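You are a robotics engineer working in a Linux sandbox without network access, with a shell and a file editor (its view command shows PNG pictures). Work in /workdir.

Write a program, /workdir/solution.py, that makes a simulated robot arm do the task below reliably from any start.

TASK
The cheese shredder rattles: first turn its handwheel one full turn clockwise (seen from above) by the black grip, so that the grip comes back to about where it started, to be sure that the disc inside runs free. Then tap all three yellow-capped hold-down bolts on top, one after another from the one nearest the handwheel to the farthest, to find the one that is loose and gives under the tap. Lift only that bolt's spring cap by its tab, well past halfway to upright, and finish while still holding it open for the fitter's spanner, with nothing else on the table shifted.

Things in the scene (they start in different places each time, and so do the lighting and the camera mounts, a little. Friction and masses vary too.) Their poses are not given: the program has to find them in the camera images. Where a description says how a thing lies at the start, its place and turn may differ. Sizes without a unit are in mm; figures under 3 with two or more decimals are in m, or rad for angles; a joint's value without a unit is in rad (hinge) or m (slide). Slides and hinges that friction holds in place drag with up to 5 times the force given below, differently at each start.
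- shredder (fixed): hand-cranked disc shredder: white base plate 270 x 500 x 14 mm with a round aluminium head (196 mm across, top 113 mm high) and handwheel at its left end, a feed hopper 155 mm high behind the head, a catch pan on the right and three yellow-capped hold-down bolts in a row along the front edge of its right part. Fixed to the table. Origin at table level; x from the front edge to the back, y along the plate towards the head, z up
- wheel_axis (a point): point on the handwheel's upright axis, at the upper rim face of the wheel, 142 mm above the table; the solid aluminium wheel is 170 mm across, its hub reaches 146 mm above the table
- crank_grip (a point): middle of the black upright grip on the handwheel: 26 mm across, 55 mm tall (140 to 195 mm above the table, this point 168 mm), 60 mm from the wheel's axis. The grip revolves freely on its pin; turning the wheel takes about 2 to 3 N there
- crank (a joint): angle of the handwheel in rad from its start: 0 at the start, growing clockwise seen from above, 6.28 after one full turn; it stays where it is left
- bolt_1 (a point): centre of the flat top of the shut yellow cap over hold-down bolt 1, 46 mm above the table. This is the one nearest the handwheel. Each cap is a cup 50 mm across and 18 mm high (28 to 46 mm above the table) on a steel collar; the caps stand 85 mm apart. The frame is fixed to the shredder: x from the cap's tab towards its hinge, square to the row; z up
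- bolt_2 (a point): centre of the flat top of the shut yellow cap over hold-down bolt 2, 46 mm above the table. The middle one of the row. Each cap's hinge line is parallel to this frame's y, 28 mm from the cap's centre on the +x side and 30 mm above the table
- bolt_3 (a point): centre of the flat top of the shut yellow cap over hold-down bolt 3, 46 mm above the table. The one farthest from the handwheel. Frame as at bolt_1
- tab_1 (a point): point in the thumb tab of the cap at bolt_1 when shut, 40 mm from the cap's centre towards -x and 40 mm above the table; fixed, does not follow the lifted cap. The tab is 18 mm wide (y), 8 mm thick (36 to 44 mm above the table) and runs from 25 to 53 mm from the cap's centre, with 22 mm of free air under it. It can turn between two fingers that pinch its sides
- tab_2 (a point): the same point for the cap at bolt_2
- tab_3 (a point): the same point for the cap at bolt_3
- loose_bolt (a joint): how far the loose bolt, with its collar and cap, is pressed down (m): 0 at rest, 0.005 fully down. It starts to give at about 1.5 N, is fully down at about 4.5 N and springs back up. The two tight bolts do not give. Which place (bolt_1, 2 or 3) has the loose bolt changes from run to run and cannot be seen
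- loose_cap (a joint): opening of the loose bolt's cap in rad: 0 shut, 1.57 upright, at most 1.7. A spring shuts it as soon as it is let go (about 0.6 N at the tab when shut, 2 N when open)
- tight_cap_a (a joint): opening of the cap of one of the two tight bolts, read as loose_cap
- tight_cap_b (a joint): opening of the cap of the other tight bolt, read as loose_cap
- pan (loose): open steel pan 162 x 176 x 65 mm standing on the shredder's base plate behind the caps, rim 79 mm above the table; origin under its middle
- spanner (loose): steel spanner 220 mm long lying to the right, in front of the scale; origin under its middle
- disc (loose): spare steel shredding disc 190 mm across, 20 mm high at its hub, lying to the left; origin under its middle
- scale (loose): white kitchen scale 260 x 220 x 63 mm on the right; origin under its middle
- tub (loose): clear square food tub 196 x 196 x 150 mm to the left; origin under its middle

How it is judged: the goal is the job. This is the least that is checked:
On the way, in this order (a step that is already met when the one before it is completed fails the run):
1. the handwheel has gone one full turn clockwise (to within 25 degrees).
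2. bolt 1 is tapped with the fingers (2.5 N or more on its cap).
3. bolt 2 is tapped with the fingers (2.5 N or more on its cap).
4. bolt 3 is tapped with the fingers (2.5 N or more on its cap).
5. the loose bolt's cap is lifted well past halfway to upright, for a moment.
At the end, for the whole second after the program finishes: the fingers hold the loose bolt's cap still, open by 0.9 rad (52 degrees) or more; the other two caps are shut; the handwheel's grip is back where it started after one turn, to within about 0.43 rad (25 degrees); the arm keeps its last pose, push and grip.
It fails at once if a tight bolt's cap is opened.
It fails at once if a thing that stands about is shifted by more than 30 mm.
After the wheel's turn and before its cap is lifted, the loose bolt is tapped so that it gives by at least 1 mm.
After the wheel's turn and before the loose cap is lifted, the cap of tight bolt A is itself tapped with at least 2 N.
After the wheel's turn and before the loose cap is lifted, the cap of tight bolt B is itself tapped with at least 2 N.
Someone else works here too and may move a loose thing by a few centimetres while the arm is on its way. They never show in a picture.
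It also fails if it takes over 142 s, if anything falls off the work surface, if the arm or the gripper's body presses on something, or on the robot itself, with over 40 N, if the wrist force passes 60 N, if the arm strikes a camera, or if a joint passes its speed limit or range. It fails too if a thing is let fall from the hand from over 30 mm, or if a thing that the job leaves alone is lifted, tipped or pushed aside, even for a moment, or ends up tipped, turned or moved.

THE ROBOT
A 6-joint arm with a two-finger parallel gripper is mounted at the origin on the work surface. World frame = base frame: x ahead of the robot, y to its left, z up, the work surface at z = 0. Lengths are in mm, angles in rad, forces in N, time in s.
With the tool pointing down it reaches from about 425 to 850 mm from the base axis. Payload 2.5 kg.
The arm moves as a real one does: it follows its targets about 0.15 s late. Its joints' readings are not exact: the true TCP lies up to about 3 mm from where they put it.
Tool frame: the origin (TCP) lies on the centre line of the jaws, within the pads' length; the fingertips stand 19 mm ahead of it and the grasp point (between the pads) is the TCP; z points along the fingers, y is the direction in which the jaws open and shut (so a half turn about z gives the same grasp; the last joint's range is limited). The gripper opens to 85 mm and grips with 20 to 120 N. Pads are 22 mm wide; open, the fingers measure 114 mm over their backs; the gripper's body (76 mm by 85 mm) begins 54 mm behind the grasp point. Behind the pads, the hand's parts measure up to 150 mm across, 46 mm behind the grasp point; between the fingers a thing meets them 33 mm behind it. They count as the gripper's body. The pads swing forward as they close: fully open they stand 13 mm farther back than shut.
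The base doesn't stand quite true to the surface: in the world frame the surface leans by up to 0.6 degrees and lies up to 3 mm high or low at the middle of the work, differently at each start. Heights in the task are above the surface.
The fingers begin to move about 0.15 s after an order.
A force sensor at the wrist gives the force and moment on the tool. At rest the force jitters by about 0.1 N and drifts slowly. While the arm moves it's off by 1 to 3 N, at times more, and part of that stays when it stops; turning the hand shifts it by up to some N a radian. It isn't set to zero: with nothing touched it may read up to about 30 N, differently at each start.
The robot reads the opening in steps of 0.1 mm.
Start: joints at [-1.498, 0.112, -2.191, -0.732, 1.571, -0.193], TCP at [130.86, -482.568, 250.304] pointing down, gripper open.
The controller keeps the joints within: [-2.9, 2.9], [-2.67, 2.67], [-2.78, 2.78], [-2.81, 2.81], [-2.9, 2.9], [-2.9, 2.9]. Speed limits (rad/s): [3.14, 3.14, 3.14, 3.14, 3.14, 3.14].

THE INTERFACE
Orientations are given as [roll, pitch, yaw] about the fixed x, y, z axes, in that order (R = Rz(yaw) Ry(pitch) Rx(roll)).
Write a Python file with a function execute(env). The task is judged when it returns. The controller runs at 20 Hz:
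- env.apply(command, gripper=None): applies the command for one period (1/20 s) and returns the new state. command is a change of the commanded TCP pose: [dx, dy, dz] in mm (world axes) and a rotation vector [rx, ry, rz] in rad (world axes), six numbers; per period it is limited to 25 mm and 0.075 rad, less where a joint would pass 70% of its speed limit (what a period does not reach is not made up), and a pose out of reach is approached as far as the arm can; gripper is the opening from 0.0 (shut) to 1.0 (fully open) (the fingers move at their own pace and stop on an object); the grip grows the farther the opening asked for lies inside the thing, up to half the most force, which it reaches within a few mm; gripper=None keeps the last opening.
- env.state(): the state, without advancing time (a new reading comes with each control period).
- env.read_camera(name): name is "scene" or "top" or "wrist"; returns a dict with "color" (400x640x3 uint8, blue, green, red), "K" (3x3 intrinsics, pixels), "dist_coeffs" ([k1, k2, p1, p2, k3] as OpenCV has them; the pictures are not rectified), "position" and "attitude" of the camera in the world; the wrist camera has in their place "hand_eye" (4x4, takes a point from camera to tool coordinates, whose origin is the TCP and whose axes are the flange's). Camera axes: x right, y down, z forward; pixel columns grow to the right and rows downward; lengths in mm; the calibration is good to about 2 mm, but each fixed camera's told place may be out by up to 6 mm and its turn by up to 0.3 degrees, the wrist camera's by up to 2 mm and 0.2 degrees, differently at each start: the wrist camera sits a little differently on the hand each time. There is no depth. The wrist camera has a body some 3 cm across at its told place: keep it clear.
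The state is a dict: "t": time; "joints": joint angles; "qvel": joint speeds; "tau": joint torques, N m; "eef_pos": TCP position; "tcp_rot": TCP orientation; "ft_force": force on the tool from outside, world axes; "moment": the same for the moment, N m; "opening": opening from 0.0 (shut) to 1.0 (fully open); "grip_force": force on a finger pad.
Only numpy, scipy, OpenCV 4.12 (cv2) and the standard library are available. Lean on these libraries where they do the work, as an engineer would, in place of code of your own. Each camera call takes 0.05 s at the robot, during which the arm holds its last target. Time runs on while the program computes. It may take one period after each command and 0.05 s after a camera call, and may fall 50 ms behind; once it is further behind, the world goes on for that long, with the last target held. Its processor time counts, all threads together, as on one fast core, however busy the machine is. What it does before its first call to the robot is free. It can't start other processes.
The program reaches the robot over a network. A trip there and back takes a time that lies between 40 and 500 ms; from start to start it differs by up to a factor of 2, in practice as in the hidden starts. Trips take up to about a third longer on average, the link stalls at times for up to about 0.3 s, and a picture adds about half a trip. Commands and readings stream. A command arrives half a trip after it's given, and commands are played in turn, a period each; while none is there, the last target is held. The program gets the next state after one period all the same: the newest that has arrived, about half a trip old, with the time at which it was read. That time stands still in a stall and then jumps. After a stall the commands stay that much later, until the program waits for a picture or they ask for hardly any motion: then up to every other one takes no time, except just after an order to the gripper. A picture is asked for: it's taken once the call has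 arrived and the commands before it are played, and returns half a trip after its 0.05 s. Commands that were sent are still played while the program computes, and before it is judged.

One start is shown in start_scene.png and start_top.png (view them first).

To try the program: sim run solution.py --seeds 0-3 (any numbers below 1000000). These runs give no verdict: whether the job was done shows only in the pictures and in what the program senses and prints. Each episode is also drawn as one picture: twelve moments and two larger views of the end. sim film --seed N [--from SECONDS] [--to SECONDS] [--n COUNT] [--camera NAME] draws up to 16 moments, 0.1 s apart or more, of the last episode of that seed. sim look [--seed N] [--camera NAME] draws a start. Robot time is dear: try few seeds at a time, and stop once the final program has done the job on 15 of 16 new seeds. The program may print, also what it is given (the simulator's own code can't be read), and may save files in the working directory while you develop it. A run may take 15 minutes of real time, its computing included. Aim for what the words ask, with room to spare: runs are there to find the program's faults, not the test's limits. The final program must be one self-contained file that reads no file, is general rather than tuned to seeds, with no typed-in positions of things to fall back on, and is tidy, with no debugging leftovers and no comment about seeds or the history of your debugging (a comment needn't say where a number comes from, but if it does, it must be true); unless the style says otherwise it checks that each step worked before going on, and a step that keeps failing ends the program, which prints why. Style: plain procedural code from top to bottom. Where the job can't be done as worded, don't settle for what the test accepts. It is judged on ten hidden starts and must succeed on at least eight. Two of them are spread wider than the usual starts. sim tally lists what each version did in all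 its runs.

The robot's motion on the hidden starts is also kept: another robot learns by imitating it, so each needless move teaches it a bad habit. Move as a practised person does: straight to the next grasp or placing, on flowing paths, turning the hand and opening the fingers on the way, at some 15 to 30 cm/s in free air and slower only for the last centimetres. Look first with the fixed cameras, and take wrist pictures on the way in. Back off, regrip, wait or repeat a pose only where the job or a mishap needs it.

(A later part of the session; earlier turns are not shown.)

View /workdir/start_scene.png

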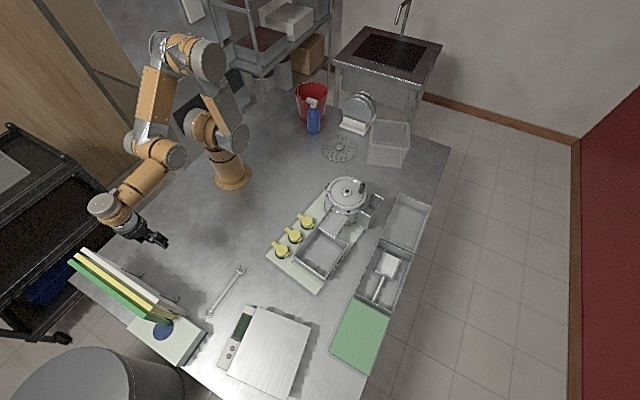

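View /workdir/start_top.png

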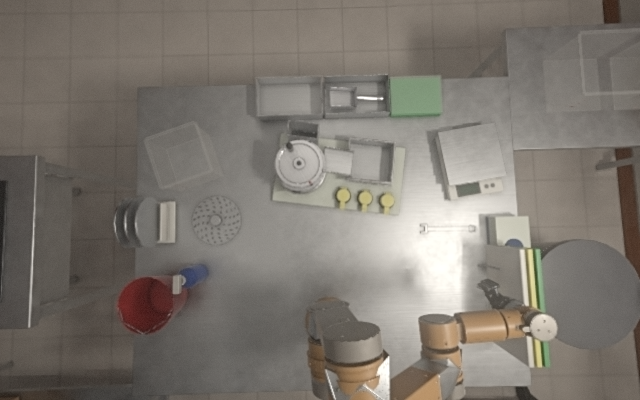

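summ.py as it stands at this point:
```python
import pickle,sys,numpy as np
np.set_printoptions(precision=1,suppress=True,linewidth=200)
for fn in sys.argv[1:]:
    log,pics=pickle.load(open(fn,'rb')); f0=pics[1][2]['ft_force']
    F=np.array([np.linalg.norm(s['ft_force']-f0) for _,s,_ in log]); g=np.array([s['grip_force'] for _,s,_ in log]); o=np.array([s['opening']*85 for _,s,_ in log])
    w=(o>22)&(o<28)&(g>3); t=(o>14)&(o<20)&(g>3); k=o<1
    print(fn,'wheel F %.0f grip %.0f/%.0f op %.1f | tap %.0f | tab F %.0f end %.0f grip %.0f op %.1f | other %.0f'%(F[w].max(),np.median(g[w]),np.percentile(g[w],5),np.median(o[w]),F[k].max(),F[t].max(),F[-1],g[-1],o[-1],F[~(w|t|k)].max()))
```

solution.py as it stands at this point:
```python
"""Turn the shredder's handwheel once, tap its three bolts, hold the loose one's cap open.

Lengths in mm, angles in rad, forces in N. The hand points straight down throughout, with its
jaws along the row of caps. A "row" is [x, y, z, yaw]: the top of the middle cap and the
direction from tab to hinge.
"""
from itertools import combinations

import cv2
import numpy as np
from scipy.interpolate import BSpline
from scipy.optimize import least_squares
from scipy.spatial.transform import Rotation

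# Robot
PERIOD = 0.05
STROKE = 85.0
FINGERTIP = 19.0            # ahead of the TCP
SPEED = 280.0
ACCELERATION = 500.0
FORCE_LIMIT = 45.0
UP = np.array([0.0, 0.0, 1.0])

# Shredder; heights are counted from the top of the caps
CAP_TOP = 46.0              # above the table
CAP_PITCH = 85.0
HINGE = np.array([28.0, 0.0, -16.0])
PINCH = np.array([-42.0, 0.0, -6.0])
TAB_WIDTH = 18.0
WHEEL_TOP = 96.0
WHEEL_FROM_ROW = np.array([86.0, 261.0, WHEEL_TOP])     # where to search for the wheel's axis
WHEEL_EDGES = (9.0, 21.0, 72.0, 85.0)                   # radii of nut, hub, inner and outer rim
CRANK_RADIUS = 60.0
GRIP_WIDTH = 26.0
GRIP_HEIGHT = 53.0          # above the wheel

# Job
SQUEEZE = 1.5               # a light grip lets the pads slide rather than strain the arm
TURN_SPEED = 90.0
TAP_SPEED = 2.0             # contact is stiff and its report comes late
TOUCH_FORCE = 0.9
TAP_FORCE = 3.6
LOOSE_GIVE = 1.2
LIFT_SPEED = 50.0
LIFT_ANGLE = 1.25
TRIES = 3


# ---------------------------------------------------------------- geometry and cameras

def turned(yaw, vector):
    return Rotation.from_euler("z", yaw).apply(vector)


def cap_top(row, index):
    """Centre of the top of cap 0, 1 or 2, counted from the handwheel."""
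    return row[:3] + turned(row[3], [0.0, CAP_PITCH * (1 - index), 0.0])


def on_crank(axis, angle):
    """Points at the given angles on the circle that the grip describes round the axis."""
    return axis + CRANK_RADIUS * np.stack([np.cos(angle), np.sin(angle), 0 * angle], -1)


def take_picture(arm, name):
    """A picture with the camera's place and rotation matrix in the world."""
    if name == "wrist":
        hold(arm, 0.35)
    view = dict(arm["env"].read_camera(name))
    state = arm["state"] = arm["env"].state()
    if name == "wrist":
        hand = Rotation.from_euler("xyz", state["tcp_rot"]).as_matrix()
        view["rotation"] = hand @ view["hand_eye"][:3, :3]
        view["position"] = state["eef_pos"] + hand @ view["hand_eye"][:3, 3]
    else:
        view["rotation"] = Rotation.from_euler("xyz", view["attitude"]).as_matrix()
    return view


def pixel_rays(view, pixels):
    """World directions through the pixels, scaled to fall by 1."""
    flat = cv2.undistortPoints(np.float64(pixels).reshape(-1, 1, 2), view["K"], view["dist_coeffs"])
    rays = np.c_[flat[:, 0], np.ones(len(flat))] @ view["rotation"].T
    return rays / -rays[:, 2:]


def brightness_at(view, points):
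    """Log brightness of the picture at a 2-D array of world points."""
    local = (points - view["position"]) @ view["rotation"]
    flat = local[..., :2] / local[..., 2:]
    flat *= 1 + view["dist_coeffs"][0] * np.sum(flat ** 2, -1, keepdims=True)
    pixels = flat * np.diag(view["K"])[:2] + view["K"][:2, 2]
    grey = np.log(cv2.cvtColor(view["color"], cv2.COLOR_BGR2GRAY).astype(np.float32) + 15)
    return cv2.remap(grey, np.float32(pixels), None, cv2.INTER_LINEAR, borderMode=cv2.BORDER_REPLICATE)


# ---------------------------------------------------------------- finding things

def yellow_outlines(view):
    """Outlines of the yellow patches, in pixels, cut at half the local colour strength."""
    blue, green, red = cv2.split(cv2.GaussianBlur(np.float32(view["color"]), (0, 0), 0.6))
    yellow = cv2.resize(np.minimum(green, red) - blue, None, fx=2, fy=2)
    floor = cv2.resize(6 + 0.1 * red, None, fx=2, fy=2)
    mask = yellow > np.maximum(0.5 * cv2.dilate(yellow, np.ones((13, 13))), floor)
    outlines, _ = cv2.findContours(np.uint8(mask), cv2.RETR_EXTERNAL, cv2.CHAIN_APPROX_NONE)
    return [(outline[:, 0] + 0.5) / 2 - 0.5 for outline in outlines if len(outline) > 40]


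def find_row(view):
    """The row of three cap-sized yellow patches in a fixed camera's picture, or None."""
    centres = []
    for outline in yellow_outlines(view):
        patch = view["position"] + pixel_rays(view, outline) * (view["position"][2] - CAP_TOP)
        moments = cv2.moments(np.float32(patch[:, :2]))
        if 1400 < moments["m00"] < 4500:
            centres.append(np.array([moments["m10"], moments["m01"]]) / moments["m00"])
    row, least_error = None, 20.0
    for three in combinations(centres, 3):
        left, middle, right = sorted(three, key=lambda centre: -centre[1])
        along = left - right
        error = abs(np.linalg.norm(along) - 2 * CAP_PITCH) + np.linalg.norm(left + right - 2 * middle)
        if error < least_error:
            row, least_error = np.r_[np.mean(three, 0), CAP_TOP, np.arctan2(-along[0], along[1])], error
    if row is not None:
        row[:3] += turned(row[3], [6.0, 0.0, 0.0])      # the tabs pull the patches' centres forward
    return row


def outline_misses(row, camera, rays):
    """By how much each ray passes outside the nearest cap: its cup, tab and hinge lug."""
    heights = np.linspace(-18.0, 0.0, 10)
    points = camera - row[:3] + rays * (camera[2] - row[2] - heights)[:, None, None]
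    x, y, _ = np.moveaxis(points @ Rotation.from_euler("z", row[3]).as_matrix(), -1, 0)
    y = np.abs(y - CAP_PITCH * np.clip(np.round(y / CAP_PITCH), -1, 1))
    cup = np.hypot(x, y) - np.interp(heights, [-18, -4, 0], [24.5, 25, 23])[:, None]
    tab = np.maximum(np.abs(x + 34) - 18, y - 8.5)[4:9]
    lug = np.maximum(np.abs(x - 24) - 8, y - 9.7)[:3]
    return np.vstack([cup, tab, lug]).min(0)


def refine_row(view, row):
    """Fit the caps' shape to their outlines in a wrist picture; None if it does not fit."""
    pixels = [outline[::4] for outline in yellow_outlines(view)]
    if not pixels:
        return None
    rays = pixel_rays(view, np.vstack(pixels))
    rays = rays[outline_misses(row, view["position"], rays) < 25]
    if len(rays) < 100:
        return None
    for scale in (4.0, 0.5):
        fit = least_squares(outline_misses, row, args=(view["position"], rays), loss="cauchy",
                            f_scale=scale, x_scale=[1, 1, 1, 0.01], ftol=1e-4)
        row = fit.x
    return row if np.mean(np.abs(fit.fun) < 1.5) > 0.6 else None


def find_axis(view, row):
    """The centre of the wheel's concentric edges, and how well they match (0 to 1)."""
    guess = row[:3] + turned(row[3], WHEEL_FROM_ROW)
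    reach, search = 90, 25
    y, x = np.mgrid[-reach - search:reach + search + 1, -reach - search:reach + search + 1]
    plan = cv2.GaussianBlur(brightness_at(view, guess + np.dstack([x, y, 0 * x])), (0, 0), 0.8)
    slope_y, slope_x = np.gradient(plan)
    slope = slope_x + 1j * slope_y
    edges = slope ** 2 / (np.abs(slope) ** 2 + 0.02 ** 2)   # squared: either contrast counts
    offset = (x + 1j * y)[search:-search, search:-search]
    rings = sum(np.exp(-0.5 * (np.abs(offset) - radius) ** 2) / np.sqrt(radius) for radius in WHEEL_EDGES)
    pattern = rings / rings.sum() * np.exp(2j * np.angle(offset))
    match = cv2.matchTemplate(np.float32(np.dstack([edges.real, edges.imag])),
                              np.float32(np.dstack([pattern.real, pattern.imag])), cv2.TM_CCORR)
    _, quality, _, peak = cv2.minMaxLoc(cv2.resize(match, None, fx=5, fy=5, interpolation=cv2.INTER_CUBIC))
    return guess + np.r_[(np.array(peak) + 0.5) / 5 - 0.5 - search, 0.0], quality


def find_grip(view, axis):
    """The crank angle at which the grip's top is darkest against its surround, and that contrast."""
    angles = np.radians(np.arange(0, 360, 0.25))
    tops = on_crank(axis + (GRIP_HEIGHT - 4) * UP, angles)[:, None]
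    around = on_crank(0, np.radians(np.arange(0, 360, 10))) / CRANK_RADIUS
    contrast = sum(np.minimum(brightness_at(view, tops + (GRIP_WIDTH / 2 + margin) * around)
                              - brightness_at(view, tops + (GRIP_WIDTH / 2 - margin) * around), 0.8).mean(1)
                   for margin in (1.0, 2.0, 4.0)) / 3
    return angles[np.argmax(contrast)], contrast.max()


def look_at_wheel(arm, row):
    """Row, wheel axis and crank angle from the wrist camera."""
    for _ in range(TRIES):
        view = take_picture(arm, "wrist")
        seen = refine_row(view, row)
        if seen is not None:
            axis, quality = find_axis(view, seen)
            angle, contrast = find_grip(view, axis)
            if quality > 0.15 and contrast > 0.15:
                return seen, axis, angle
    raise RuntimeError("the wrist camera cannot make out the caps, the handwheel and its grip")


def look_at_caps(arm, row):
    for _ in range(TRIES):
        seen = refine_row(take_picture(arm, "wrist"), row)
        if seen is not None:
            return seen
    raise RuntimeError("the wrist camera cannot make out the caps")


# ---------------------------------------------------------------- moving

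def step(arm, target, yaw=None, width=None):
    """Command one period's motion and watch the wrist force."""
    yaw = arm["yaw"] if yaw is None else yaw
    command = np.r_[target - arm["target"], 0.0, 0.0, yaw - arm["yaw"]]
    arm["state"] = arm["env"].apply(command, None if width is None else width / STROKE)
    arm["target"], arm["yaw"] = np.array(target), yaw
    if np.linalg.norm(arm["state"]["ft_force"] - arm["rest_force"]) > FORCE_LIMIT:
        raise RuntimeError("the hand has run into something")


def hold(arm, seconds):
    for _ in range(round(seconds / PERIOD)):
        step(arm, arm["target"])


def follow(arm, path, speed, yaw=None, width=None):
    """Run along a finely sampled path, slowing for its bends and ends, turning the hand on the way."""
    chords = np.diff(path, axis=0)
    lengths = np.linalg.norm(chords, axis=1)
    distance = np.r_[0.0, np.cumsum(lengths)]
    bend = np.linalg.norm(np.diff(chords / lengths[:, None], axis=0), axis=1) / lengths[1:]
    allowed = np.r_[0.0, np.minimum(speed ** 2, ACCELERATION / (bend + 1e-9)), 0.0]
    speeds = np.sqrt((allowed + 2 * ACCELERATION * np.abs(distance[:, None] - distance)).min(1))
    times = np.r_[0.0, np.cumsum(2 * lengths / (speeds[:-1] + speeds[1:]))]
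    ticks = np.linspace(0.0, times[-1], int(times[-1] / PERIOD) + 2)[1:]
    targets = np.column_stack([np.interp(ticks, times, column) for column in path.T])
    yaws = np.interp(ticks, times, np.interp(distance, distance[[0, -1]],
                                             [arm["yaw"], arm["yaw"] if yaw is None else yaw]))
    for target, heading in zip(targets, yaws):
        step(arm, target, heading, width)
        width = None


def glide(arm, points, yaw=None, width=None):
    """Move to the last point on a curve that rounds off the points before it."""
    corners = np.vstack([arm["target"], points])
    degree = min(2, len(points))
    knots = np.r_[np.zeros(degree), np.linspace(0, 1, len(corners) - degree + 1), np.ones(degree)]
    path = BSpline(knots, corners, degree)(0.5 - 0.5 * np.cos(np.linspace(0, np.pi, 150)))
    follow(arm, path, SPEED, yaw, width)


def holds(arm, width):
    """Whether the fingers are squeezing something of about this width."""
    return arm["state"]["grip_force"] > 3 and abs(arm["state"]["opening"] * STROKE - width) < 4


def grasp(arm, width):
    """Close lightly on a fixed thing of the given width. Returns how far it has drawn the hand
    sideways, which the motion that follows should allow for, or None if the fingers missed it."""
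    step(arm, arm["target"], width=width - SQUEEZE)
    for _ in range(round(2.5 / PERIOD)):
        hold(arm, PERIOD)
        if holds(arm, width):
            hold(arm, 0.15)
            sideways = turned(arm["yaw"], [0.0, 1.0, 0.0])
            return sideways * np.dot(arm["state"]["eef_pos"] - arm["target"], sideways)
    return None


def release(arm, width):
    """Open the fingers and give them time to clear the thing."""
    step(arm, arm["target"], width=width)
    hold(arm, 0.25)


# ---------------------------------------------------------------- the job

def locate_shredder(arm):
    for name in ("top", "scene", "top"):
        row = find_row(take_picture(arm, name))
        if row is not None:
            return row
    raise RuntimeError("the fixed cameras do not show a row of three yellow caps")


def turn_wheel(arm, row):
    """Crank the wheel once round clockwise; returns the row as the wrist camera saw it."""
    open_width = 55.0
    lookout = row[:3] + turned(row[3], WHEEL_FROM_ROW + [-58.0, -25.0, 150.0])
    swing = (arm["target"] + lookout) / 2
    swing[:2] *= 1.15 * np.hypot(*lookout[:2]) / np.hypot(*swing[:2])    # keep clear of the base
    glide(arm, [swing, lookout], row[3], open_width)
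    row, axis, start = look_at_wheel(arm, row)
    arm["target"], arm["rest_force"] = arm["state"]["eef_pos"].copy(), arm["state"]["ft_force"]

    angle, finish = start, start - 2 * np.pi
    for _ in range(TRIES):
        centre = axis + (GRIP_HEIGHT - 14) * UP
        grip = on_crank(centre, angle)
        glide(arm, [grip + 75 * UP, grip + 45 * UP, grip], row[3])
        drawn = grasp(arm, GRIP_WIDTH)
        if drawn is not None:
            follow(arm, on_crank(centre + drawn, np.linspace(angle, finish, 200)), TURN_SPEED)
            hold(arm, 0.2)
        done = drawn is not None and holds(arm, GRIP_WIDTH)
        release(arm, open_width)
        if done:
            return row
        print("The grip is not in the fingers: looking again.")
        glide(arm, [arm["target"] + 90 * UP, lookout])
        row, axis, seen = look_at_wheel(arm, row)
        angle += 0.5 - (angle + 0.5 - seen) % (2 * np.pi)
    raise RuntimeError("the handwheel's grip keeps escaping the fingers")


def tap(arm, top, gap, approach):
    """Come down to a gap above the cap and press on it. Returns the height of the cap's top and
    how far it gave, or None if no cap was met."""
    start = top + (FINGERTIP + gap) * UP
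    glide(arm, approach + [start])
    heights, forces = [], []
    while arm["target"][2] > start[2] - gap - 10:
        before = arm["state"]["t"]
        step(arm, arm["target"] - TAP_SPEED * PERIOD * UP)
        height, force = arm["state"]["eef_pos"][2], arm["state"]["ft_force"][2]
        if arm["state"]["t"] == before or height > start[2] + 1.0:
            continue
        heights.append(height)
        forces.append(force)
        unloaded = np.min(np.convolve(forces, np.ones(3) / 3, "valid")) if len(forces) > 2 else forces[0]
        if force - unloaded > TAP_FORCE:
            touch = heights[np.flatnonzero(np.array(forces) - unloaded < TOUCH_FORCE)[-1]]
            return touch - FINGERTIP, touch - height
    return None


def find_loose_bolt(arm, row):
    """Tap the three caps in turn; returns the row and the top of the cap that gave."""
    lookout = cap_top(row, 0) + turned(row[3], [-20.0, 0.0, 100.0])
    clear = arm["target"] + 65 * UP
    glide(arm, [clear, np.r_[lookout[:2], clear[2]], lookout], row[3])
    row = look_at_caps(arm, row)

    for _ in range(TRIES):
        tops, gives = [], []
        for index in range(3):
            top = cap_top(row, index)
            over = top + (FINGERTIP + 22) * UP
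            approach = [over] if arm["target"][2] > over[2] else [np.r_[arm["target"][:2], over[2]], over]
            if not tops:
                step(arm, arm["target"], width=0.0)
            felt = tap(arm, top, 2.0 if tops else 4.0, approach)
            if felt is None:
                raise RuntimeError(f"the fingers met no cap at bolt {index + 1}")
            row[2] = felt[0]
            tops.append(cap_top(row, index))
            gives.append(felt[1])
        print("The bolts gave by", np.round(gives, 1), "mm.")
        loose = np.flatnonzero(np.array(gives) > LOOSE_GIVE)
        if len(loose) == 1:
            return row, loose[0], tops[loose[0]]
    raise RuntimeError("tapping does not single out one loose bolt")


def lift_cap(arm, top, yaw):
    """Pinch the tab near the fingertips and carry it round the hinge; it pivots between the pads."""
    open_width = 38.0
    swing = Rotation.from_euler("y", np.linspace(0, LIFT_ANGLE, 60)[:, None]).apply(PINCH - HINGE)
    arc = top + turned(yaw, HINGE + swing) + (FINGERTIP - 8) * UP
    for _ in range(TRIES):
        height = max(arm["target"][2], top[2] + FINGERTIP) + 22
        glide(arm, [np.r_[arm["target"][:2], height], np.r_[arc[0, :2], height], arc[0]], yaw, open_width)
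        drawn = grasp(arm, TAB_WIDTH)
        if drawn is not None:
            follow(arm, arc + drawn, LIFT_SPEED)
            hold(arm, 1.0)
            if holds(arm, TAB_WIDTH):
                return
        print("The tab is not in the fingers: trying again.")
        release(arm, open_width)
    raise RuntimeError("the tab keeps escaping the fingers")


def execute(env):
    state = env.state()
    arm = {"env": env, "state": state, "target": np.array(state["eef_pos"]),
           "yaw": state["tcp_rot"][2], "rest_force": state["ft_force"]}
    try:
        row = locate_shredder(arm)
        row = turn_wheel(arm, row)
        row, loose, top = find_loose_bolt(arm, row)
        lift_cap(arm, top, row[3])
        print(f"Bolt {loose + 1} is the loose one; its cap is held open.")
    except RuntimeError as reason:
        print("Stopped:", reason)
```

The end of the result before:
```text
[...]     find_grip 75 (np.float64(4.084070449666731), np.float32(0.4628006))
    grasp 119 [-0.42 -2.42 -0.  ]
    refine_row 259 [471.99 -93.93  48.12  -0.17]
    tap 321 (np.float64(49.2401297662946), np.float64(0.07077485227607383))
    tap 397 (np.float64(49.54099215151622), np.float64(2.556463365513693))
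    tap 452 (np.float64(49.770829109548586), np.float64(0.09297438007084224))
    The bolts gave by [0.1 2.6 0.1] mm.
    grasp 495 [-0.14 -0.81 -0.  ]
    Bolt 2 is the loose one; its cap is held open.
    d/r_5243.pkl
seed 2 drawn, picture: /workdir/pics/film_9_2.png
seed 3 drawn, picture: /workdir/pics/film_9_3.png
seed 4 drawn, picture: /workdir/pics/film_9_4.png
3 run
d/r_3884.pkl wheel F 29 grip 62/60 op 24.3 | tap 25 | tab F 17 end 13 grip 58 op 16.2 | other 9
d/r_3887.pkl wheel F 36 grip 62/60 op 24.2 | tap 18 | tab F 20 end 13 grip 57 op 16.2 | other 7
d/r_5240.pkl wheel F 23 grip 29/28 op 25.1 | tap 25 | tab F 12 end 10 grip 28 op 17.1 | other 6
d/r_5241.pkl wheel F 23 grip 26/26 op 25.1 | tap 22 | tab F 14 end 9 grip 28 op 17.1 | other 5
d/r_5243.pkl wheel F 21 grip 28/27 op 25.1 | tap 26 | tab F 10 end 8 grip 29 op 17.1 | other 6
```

```bash
cd /workdir; python3 - <<'E'
s=open('solution.py').read()
def rep(a,b):
    global s
    assert s.count(a)==1,a
    s=s.replace(a,b)
rep('''def follow(arm, path, speed, yaw=None, width=None):
    """Run along a finely sampled path, slowing for its bends and ends, turning the hand on the way."""
''','''def holds(arm, width):
    """Whether the fingers are squeezing something of about this width."""
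    return arm["state"]["grip_force"] > 3 and abs(arm["state"]["opening"] * STROKE - width) < 4


def follow(arm, path, speed, yaw=None, width=None, held=None):
    """Run along a finely sampled path, slowing for its bends and ends, while the hand turns to yaw
    and opens to width. Stops if a thing of width held is lost. Returns the share of the path run."""
''')
rep('''def holds(arm, width):
    """Whether the fingers are squeezing something of about this width."""
    return arm["state"]["grip_force"] > 3 and abs(arm["state"]["opening"] * STROKE - width) < 4


def grasp''','def grasp')
a=s.index('    yaws = np.interp'); b=s.index('def glide')
s=s[:a]+'''    shares = np.interp(ticks, times, distance / distance[-1])
    yaws = arm["yaw"] + shares * (0.0 if yaw is None else yaw - arm["yaw"])
    for target, heading, share in zip(targets, yaws, shares):
        step(arm, target, heading, width)
        width = None
        if held is not None and not holds(arm, held):
            return share
    return 1.0


'''+s[b:]
a=s.index('        drawn = grasp(arm, GRIP_WIDTH)'); b=s.index('    raise RuntimeError("the handwheel\'s grip')
s=s[:a]+'''        drawn = grasp(arm, GRIP_WIDTH)
        if drawn is not None:
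            circle = on_crank(centre + drawn, np.linspace(angle, finish, 200))
            angle += (finish - angle) * follow(arm, circle, TURN_SPEED, held=GRIP_WIDTH)
            hold(arm, 0.3)
        done = holds(arm, GRIP_WIDTH) and abs(angle - finish) < 0.05
        release(arm, open_width)
        if done:
            return row
        print("The grip is not in the fingers: looking again.")
        glide(arm, [arm["target"] + 20 * UP, arm["target"] + 90 * UP, lookout])
        row, axis, seen = look_at_wheel(arm, row)
        angle += (seen - angle + np.pi) % (2 * np.pi) - np.pi
        if angle < finish + 0.1:
            return row
'''+s[b:]
rep('''    clear = arm["target"] + 65 * UP
    glide(arm, [clear, np''','''    clear = arm["target"] + 60 * UP
    glide(arm, [arm["target"] + 10 * UP, clear, np''')
rep('''        before = arm["state"]["t"]
        step(arm, arm["target"] - TAP_SPEED * PERIOD * UP)
        height, force = arm["state"]["eef_pos"][2], arm["state"]["ft_force"][2]
        if arm["state"]["t"] == before or height > start[2] + 1.0:
''','''        before = arm["state"]["t"]
        step(arm, arm["target"] - (TAP_SPEED * PERIOD * UP if fresh else 0.0))
        fresh = arm["state"]["t"] > before      # press no farther while the link stalls
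        height, force = arm["state"]["eef_pos"][2], arm["state"]["ft_force"][2]
        if not fresh or height > start[2] + 1.0:
''')
rep("heights, forces = [], []","heights, forces, fresh = [], [], True")
rep('''        glide(arm, [np.r_[arm["target"][:2], height], np.r_[arc[0, :2], height], arc[0]], yaw, open_width)''',
'''        glide(arm, [np.r_[arm["target"][:2], height], np.r_[arc[0, :2], height], arc[0] + 5 * UP, arc[0]],
              yaw, open_width)''')
rep("follow(arm, arc + drawn, LIFT_SPEED)\n            hold(arm, 1.0)\n            if holds(arm, TAB_WIDTH):",
    "share = follow(arm, arc + drawn, LIFT_SPEED, held=TAB_WIDTH)\n            hold(arm, 1.0)\n            if share == 1.0 and holds(arm, TAB_WIDTH):")
open('solution.py','w').write(s)
w=open('wrap.txt').read()
w=w.replace("    finally:\n","    finally:\n        for n in ('top','scene','wrist'): W().read_camera(n)\n")
open('wrap.txt','w').write(w)
E
python3 - <<'E'
import pickle,numpy as np,glob
from scipy.optimize import least_squares
np.set_printoptions(precision=2,suppress=True,linewidth=200)
Q=[];P=[]
for f in glob.glob('/workdir/d/r_*'):
    log,_=pickle.load(open(f,'rb')); q=np.array([s['joints'] for _,s,_ in log]); p=np.array([s['eef_pos'] for _,s,_ in log])
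    i=np.argmin(np.hypot(p[:,0],p[:,1])); print(q.min(0),q.max(0),p[i],q[i]); Q.append(q);P.append(p)
Q=np.vstack(Q);P=np.vstack(P)
# planar fit: tool down, so radius and height are linear in the link directions
A=np.c_[np.sin(Q[:,1]),np.cos(Q[:,1]),np.sin(Q[:,1]-Q[:,2]),np.cos(Q[:,1]-Q[:,2]),np.sin(Q[:,1]+Q[:,2]),np.cos(Q[:,1]+Q[:,2]),np.ones(len(Q))]
for y in (P[:,0]*np.cos(Q[:,0])+P[:,1]*np.sin(Q[:,0]),P[:,2],-P[:,0]*np.sin(Q[:,0])+P[:,1]*np.cos(Q[:,0])):
    c=np.linalg.lstsq(A,y,rcond=None)[0]; print(c,np.std(A@c-y))
E
for s in $(seq 100 139); do sim look --seed $s --camera top; done >/dev/null; ls pics | grep -c look
```

```text
[-1.5   0.03 -2.47 -1.69  1.56 -0.6 ] [ 0.16  0.79 -1.79 -0.54  1.58  0.17] [ 433.02 -130.69   50.98] [-0.51  0.78 -2.47 -1.69  1.57 -0.49]
[-1.5  -0.18 -2.58 -1.82  1.55 -0.82] [ 0.21  0.81 -1.97 -0.54  1.58 -0.03] [417.84 -57.76  52.63] [-0.37  0.81 -2.58 -1.81  1.57 -0.6 ]
[-1.5   0.06 -2.52 -1.73  1.56 -0.4 ] [ 0.18  0.78 -1.63 -0.53  1.58  0.35] [430.06 -86.25  56.41] [-0.42  0.77 -2.52 -1.71  1.57 -0.25]
[-1.5   0.05 -2.42 -1.61  1.56 -0.5 ] [ 0.25  0.77 -1.64 -0.54  1.58  0.28] [ 444.65 -151.06   53.93] [-0.53  0.76 -2.42 -1.6   1.57 -0.5 ]
[-1.5  -0.01 -2.42 -1.65  1.56 -0.82] [-0.    0.8  -1.9  -0.55  1.58 -0.1 ] [ 442.2  -150.21   49.6 ] [-0.53  0.79 -2.42 -1.64  1.57 -0.63]
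[358.68  -0.24 303.83   1.1    2.27  -1.51 227.17] 0.7485908396138203
[  5.31 353.67   2.58 302.81   2.45  -1.8  100.06] 0.7908433716346197
[-15.44  -0.28  -6.82  -1.62  -1.04   7.65 104.18] 0.6710644057894325
52
```

```bash
cd /workdir; cat > t3.py <<'E'
import solution as S, vis1, pickle, glob, numpy as np, cv2
log,pics=pickle.load(open('d/p1_1803.pkl','rb'))
v=vis1.view(*pics[0][1:3]); v['rotation']=v['R']
for i in range(13,53):
    v['color']=cv2.imread('pics/look_%d.png'%i); r=S.find_row(v)
    if r is None: print(i,None); continue
    a,q=S.find_axis(v,r); g=S.find_grip(v,a)
    print(i+87,r,'tab r %.0f'%min(np.hypot(*(S.cap_top(r,k)+S.turned(r[3],S.PINCH))[:2]) for k in range(3)),'grip %.0f'%np.degrees(g[0]),v['color'][150:230,250:400].mean().round())
E
python3 t3.py; ls pics | sort -V | tail -3
```

```text
100 [526.78 -68.98  46.    -0.03] tab r 488 grip 148 134.0
101 [ 532.13 -259.18   46.     -0.01] tab r 521 grip 309 152.0
102 [502.99   6.8   46.     0.03] tab r 461 grip 21 165.0
103 [ 505.1  -123.37   46.     -0.15] tab r 477 grip 50 155.0
104 [485.14 -49.01  46.    -0.08] tab r 446 grip 316 165.0
105 [490.55  -9.86  46.    -0.07] tab r 449 grip 7 146.0
106 [ 480.59 -250.51   46.      0.01] tab r 468 grip 250 153.0
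107 [528.13 -29.42  46.     0.03] tab r 487 grip 180 127.0
108 [ 456.11 -146.04   46.      0.14] tab r 409 grip 154 156.0
109 [ 532.27 -131.22   46.      0.09] tab r 486 grip 7 157.0
110 [ 514.46 -115.16   46.     -0.02] tab r 475 grip 75 144.0
111 [ 493.75 -120.     46.      0.35] tab r 429 grip 190 140.0
112 [555.56 -67.19  46.     0.01] tab r 513 grip 270 123.0
113 [ 486.45 -168.13   46.      0.19] tab r 439 grip 252 133.0
114 [ 530.49 -188.54   46.     -0.01] tab r 500 grip 4 140.0
115 [ 497.13 -111.36   46.     -0.01] tab r 457 grip 322 141.0
116 [ 481.07 -190.69   46.      0.1 ] tab r 445 grip 21 148.0
117 [ 450.04 -117.65   46.     -0.13] tab r 420 grip 311 136.0
118 [531.15 -79.69  46.     0.39] tab r 460 grip 178 138.0
119 [ 507.   -205.82   46.     -0.09] tab r 487 grip 180 146.0
120 [ 481.95 -192.22   46.     -0.06] tab r 457 grip 308 138.0
121 [459.33 -58.37  46.    -0.17] tab r 421 grip 299 128.0
122 [ 476.05 -253.43   46.     -0.06] tab r 469 grip 203 139.0
123 [ 473.84 -133.93   46.     -0.11] tab r 444 grip 268 152.0
124 [ 488.85 -162.25   46.     -0.  ] tab r 454 grip 34 156.0
125 [530.82 -55.38  46.    -0.06] tab r 492 grip 133 145.0
126 [ 512.14 -138.18   46.      0.33] tab r 450 grip 179 133.0
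127 [ 455.22 -194.81   46.      0.02] tab r 426 grip 117 134.0
128 [511.23 -80.16  46.     0.21] tab r 452 grip 139 140.0
129 [ 485.65 -268.24   46.      0.29] tab r 466 grip 326 120.0
130 [ 480.98 -135.91   46.      0.17] tab r 429 grip 10 124.0
131 [490.77 -36.13  46.    -0.09] tab r 450 grip 22 120.0
132 [ 469.1  -171.8    46.      0.11] tab r 428 grip 167 148.0
133 [ 488.53 -150.36   46.      0.45] tab r 424 grip 158 123.0
134 [ 520.28 -202.56   46.      0.01] tab r 492 grip 60 142.0
135 [ 522.31 -155.35   46.      0.26] tab r 468 grip 14 135.0
136 [ 542.13 -258.28   46.      0.03] tab r 527 grip 258 131.0
137 [ 522.14 -144.43   46.      0.16] tab r 472 grip 311 154.0
138 [516.41 -23.57  46.     0.08] tab r 471 grip 244 133.0
139 [502.78 -85.24  46.    -0.1 ] tab r 468 grip 254 139.0
look_50.png
look_51.png
look_52.png
```

```bash
cd /workdir; cat > ends.py <<'E'
import pickle,sys,numpy as np,cv2,vis1,solution as S
def V(c,s):
    v=vis1.view(c,s); v['rotation']=v['R']; v['position']=v['p']; return v
rows=[]
for fn in sys.argv[1:]:
    log,pics=pickle.load(open(fn,'rb'))
    t0=V(*pics[0][1:3]); row=S.find_row(t0); a,q=S.find_axis(t0,row); g0=S.find_grip(t0,a)
    t1=V(*pics[-3][1:3]); g1=S.find_grip(t1,a); sc=V(*pics[-2][1:3])
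    print(fn,'grip before/after %.0f %.0f (%.2f %.2f)'%(np.degrees(g0[0]),np.degrees(g1[0]),g0[1],g1[1]))
    c=row[:3]+S.turned(row[3],[60,110,0])
    u=vis1.proj(sc,row[:3]+[0,0,30])[0].astype(int)
    rows.append(np.hstack([vis1.rect(t0,c,100,300,2)[:300,:300],vis1.rect(t1,c,100,300,2)[:300,:300],cv2.resize(pics[1][1]['color'],(480,300)),cv2.resize(sc['color'][u[1]-50:u[1]+50,u[0]-50:u[0]+50],(300,300),interpolation=cv2.INTER_CUBIC),cv2.resize(pics[-1][1]['color'],(480,300))]))
cv2.imwrite('a.png',np.vstack(rows))
E
cat solution.py wrap.txt > dev.py; sim run dev.py --seeds 133,108,118,105,129,136 > out.txt; grep -v drawn out.txt; F=$(grep -o 'd/r_.*pkl' out.txt); python3 summ.py $F; python3 ends.py $F
```

View /workdir/a.png

```text
seed 133: ran (34.23 s, 0.06 s of it while the program computed)
  peaks (forces smoothed over 0.04 s; joint_speed as a share of its limit): {'wrist_N': 22.95, 'joint_speed': 0.26}
  printed:
    find_row 0 [ 504.01 -118.95   46.      0.45]
    refine_row 68 [ 507.64 -118.49   46.85    0.46]
    find_axis 68 (array([467.78, 153.75, 142.85]), 0.6391870975494385)
    find_grip 68 (np.float64(2.775073510670984), np.float32(0.44345498))
    grasp 115 [ 1.13 -2.32 -0.  ]
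    refine_row 263 [ 506.14 -118.97   48.35    0.45]
    tap 356 (np.float64(46.05605606663258), np.float64(0.11206367091354252))
    tap 409 (np.float64(46.39089597339361), np.float64(0.1322413274361196))
    tap 492 (np.float64(46.59236628783063), np.float64(3.0968149985236053))
    The bolts gave by [0.1 0.1 3.1] mm.
    grasp 534 [ 0.51 -1.04 -0.  ]
    Bolt 3 is the loose one; its cap is held open.
    d/r_9455.pkl
seed 108: ran (32.22 s, 0.05 s of it while the program computed)
  peaks (forces smoothed over 0.04 s; joint_speed as a share of its limit): {'wrist_N': 43.88, 'joint_speed': 0.28}
  printed:
    find_row 0 [ 472.01 -130.     46.      0.17]
    refine_row 69 [ 476.1  -124.63   44.76    0.17]
    find_axis 69 (array([514.16, 148.13, 140.76]), 0.6924095153808594)
    find_grip 69 (np.float64(2.6616271092913526), np.float32(0.45965037))
    grasp 112 [ 0.08 -0.47 -0.  ]
    refine_row 260 [ 475.17 -123.42   47.59    0.17]
    tap 320 (np.float64(48.46483816896139), np.float64(0.11719018138110471))
    tap 403 (np.float64(48.24951924212114), np.float64(3.153010236131081))
    tap 460 (np.float64(47.97321676813142), np.float64(0.15410726631650107))
    The bolts gave by [0.1 3.2 0.2] mm.
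    grasp 501 [ 0.22 -1.24 -0.  ]
    Bolt 2 is the loose one; its cap is held open.
    d/r_9454.pkl
seed 118: ran (33.52 s, 0.07 s of it while the program computed)
  peaks (forces smoothed over 0.04 s; joint_speed as a share of its limit): {'wrist_N': 19.92, 'joint_speed': 0.26}
  printed:
    find_row 0 [504.08 -49.09  46.     0.36]
    refine_row 74 [508.74 -46.35  44.01   0.37]
    find_axis 74 (array([493.09, 227.48, 140.01]), 0.646591305732727)
    find_grip 74 (np.float64(3.036872898470133), np.float32(0.5022734))
    grasp 118 [ 0.63 -1.63 -0.  ]
    refine_row 265 [508.2  -45.72  45.67   0.37]
    tap 334 (np.float64(45.779486400724), np.float64(0.10120829324357317))
    tap 391 (np.float64(45.498361473579195), np.float64(0.14465193159982448))
    tap 478 (np.float64(45.10824432168076), np.float64(3.0703522310662947))
    The bolts gave by [0.1 0.1 3.1] mm.
    grasp 518 [ 0.68 -1.75 -0.  ]
    Bolt 3 is the loose one; its cap is held open.
    d/r_9456.pkl
seed 105: ran (35.26 s, 0.07 s of it while the program computed)
  peaks (forces smoothed over 0.04 s; joint_speed as a share of its limit): {'wrist_N': 22.21, 'joint_speed': 0.29}
  printed:
    find_row 0 [485.86  19.99  46.    -0.05]
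    refine_row 84 [486.4   13.84  48.4   -0.04]
    find_axis 84 (array([581.53, 271.95, 144.4 ]), 0.7613788843154907)
    find_grip 84 (np.float64(0.20943951023931956), np.float32(0.4304407))
    grasp 134 [-0.02 -0.55 -0.  ]
    refine_row 283 [485.12  14.16  49.57  -0.04]
    tap 389 (np.float64(48.93701542871776), np.float64(3.0400653868925787))
    tap 446 (np.float64(49.06734082397959), np.float64(0.12511726391491607))
    tap 499 (np.float64(49.097569633692046), np.float64(0.05724929386775557))
    The bolts gave by [3.  0.1 0.1] mm.
    grasp 548 [0.01 0.21 0.  ]
    Bolt 1 is the loose one; its cap is held open.
    d/r_9458.pkl
seed 129: ran (33.22 s, 0.05 s of it while the program computed)
  peaks (forces smoothed over 0.04 s; joint_speed as a share of its limit): {'wrist_N': 30.44, 'joint_speed': 0.25}
  printed:
    find_row 0 [ 483.55 -242.2    46.      0.28]
    refine_row 61 [ 490.4  -241.31   41.81    0.28]
    find_axis 61 (array([499.9 ,  37.7 , 137.81]), 0.611725389957428)
    find_grip 61 (np.float64(5.64177680707167), np.float32(0.401306))
    grasp 112 [ 0.63 -2.18 -0.  ]
    refine_row 258 [ 489.35 -237.17   46.7     0.28]
    tap 322 (np.float64(47.475761901268655), np.float64(0.13252426387994376))
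    tap 379 (np.float64(47.27746553115986), np.float64(0.11532495602162385))
    tap 461 (np.float64(47.13531492153196), np.float64(2.827243825935305))
    The bolts gave by [0.1 0.1 2.8] mm.
    grasp 501 [ 0.45 -1.56 -0.  ]
    Bolt 3 is the loose one; its cap is held open.
    d/r_10461.pkl
seed 136: ran (33.15 s)
  peaks (forces smoothed over 0.04 s; joint_speed as a share of its limit): {'wrist_N': 33.95, 'joint_speed': 0.23}
  printed:
    find_row 0 [ 517.78 -247.47   46.      0.03]
    refine_row 66 [ 519.28 -250.05   42.28    0.05]
    find_axis 66 (array([593.04,  14.18, 138.28]), 0.6724154949188232)
    find_grip 66 (np.float64(4.516039439535327), np.float32(0.46684122))
    grasp 110 [ 0.19 -4.01 -0.  ]
    refine_row 254 [ 518.66 -249.41   43.81    0.05]
    tap 339 (np.float64(44.94367500279608), np.float64(2.780751874770843))
    tap 401 (np.float64(44.65443367078036), np.float64(0.11007071574983485))
    tap 458 (np.float64(44.33645191514275), np.float64(0.08292572627001249))
    The bolts gave by [2.8 0.1 0.1] mm.
    grasp 506 [ 0.12 -2.65 -0.  ]
    Bolt 1 is the loose one; its cap is held open.
    d/r_10472.pkl
6 run
d/r_9455.pkl wheel F 16 grip 28/27 op 25.1 | tap 23 | tab F 12 end 7 grip 29 op 17.1 | other 5
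d/r_9454.pkl wheel F 44 grip 30/30 op 25.1 | tap 18 | tab F 11 end 8 grip 28 op 17.1 | other 6
d/r_9456.pkl wheel F 21 grip 28/27 op 25.1 | tap 20 | tab F 10 end 8 grip 29 op 17.1 | other 9
d/r_9458.pkl wheel F 22 grip 25/25 op 25.0 | tap 23 | tab F 10 end 7 grip 29 op 17.1 | other 8
d/r_10461.pkl wheel F 30 grip 29/28 op 25.1 | tap 20 | tab F 9 end 7 grip 28 op 17.1 | other 5
d/r_10472.pkl wheel F 36 grip 25/25 op 25.0 | tap 21 | tab F 10 end 8 grip 29 op 17.1 | other 3
d/r_9455.pkl grip before/after 161 162 (0.18 0.21)
d/r_9454.pkl grip before/after 156 153 (0.36 0.35)
d/r_9456.pkl grip before/after 178 178 (0.28 0.28)
d/r_9458.pkl grip before/after 8 14 (0.23 0.26)
d/r_10461.pkl grip before/after 326 329 (0.26 0.25)
d/r_10472.pkl grip before/after 259 260 (0.35 0.36)
```

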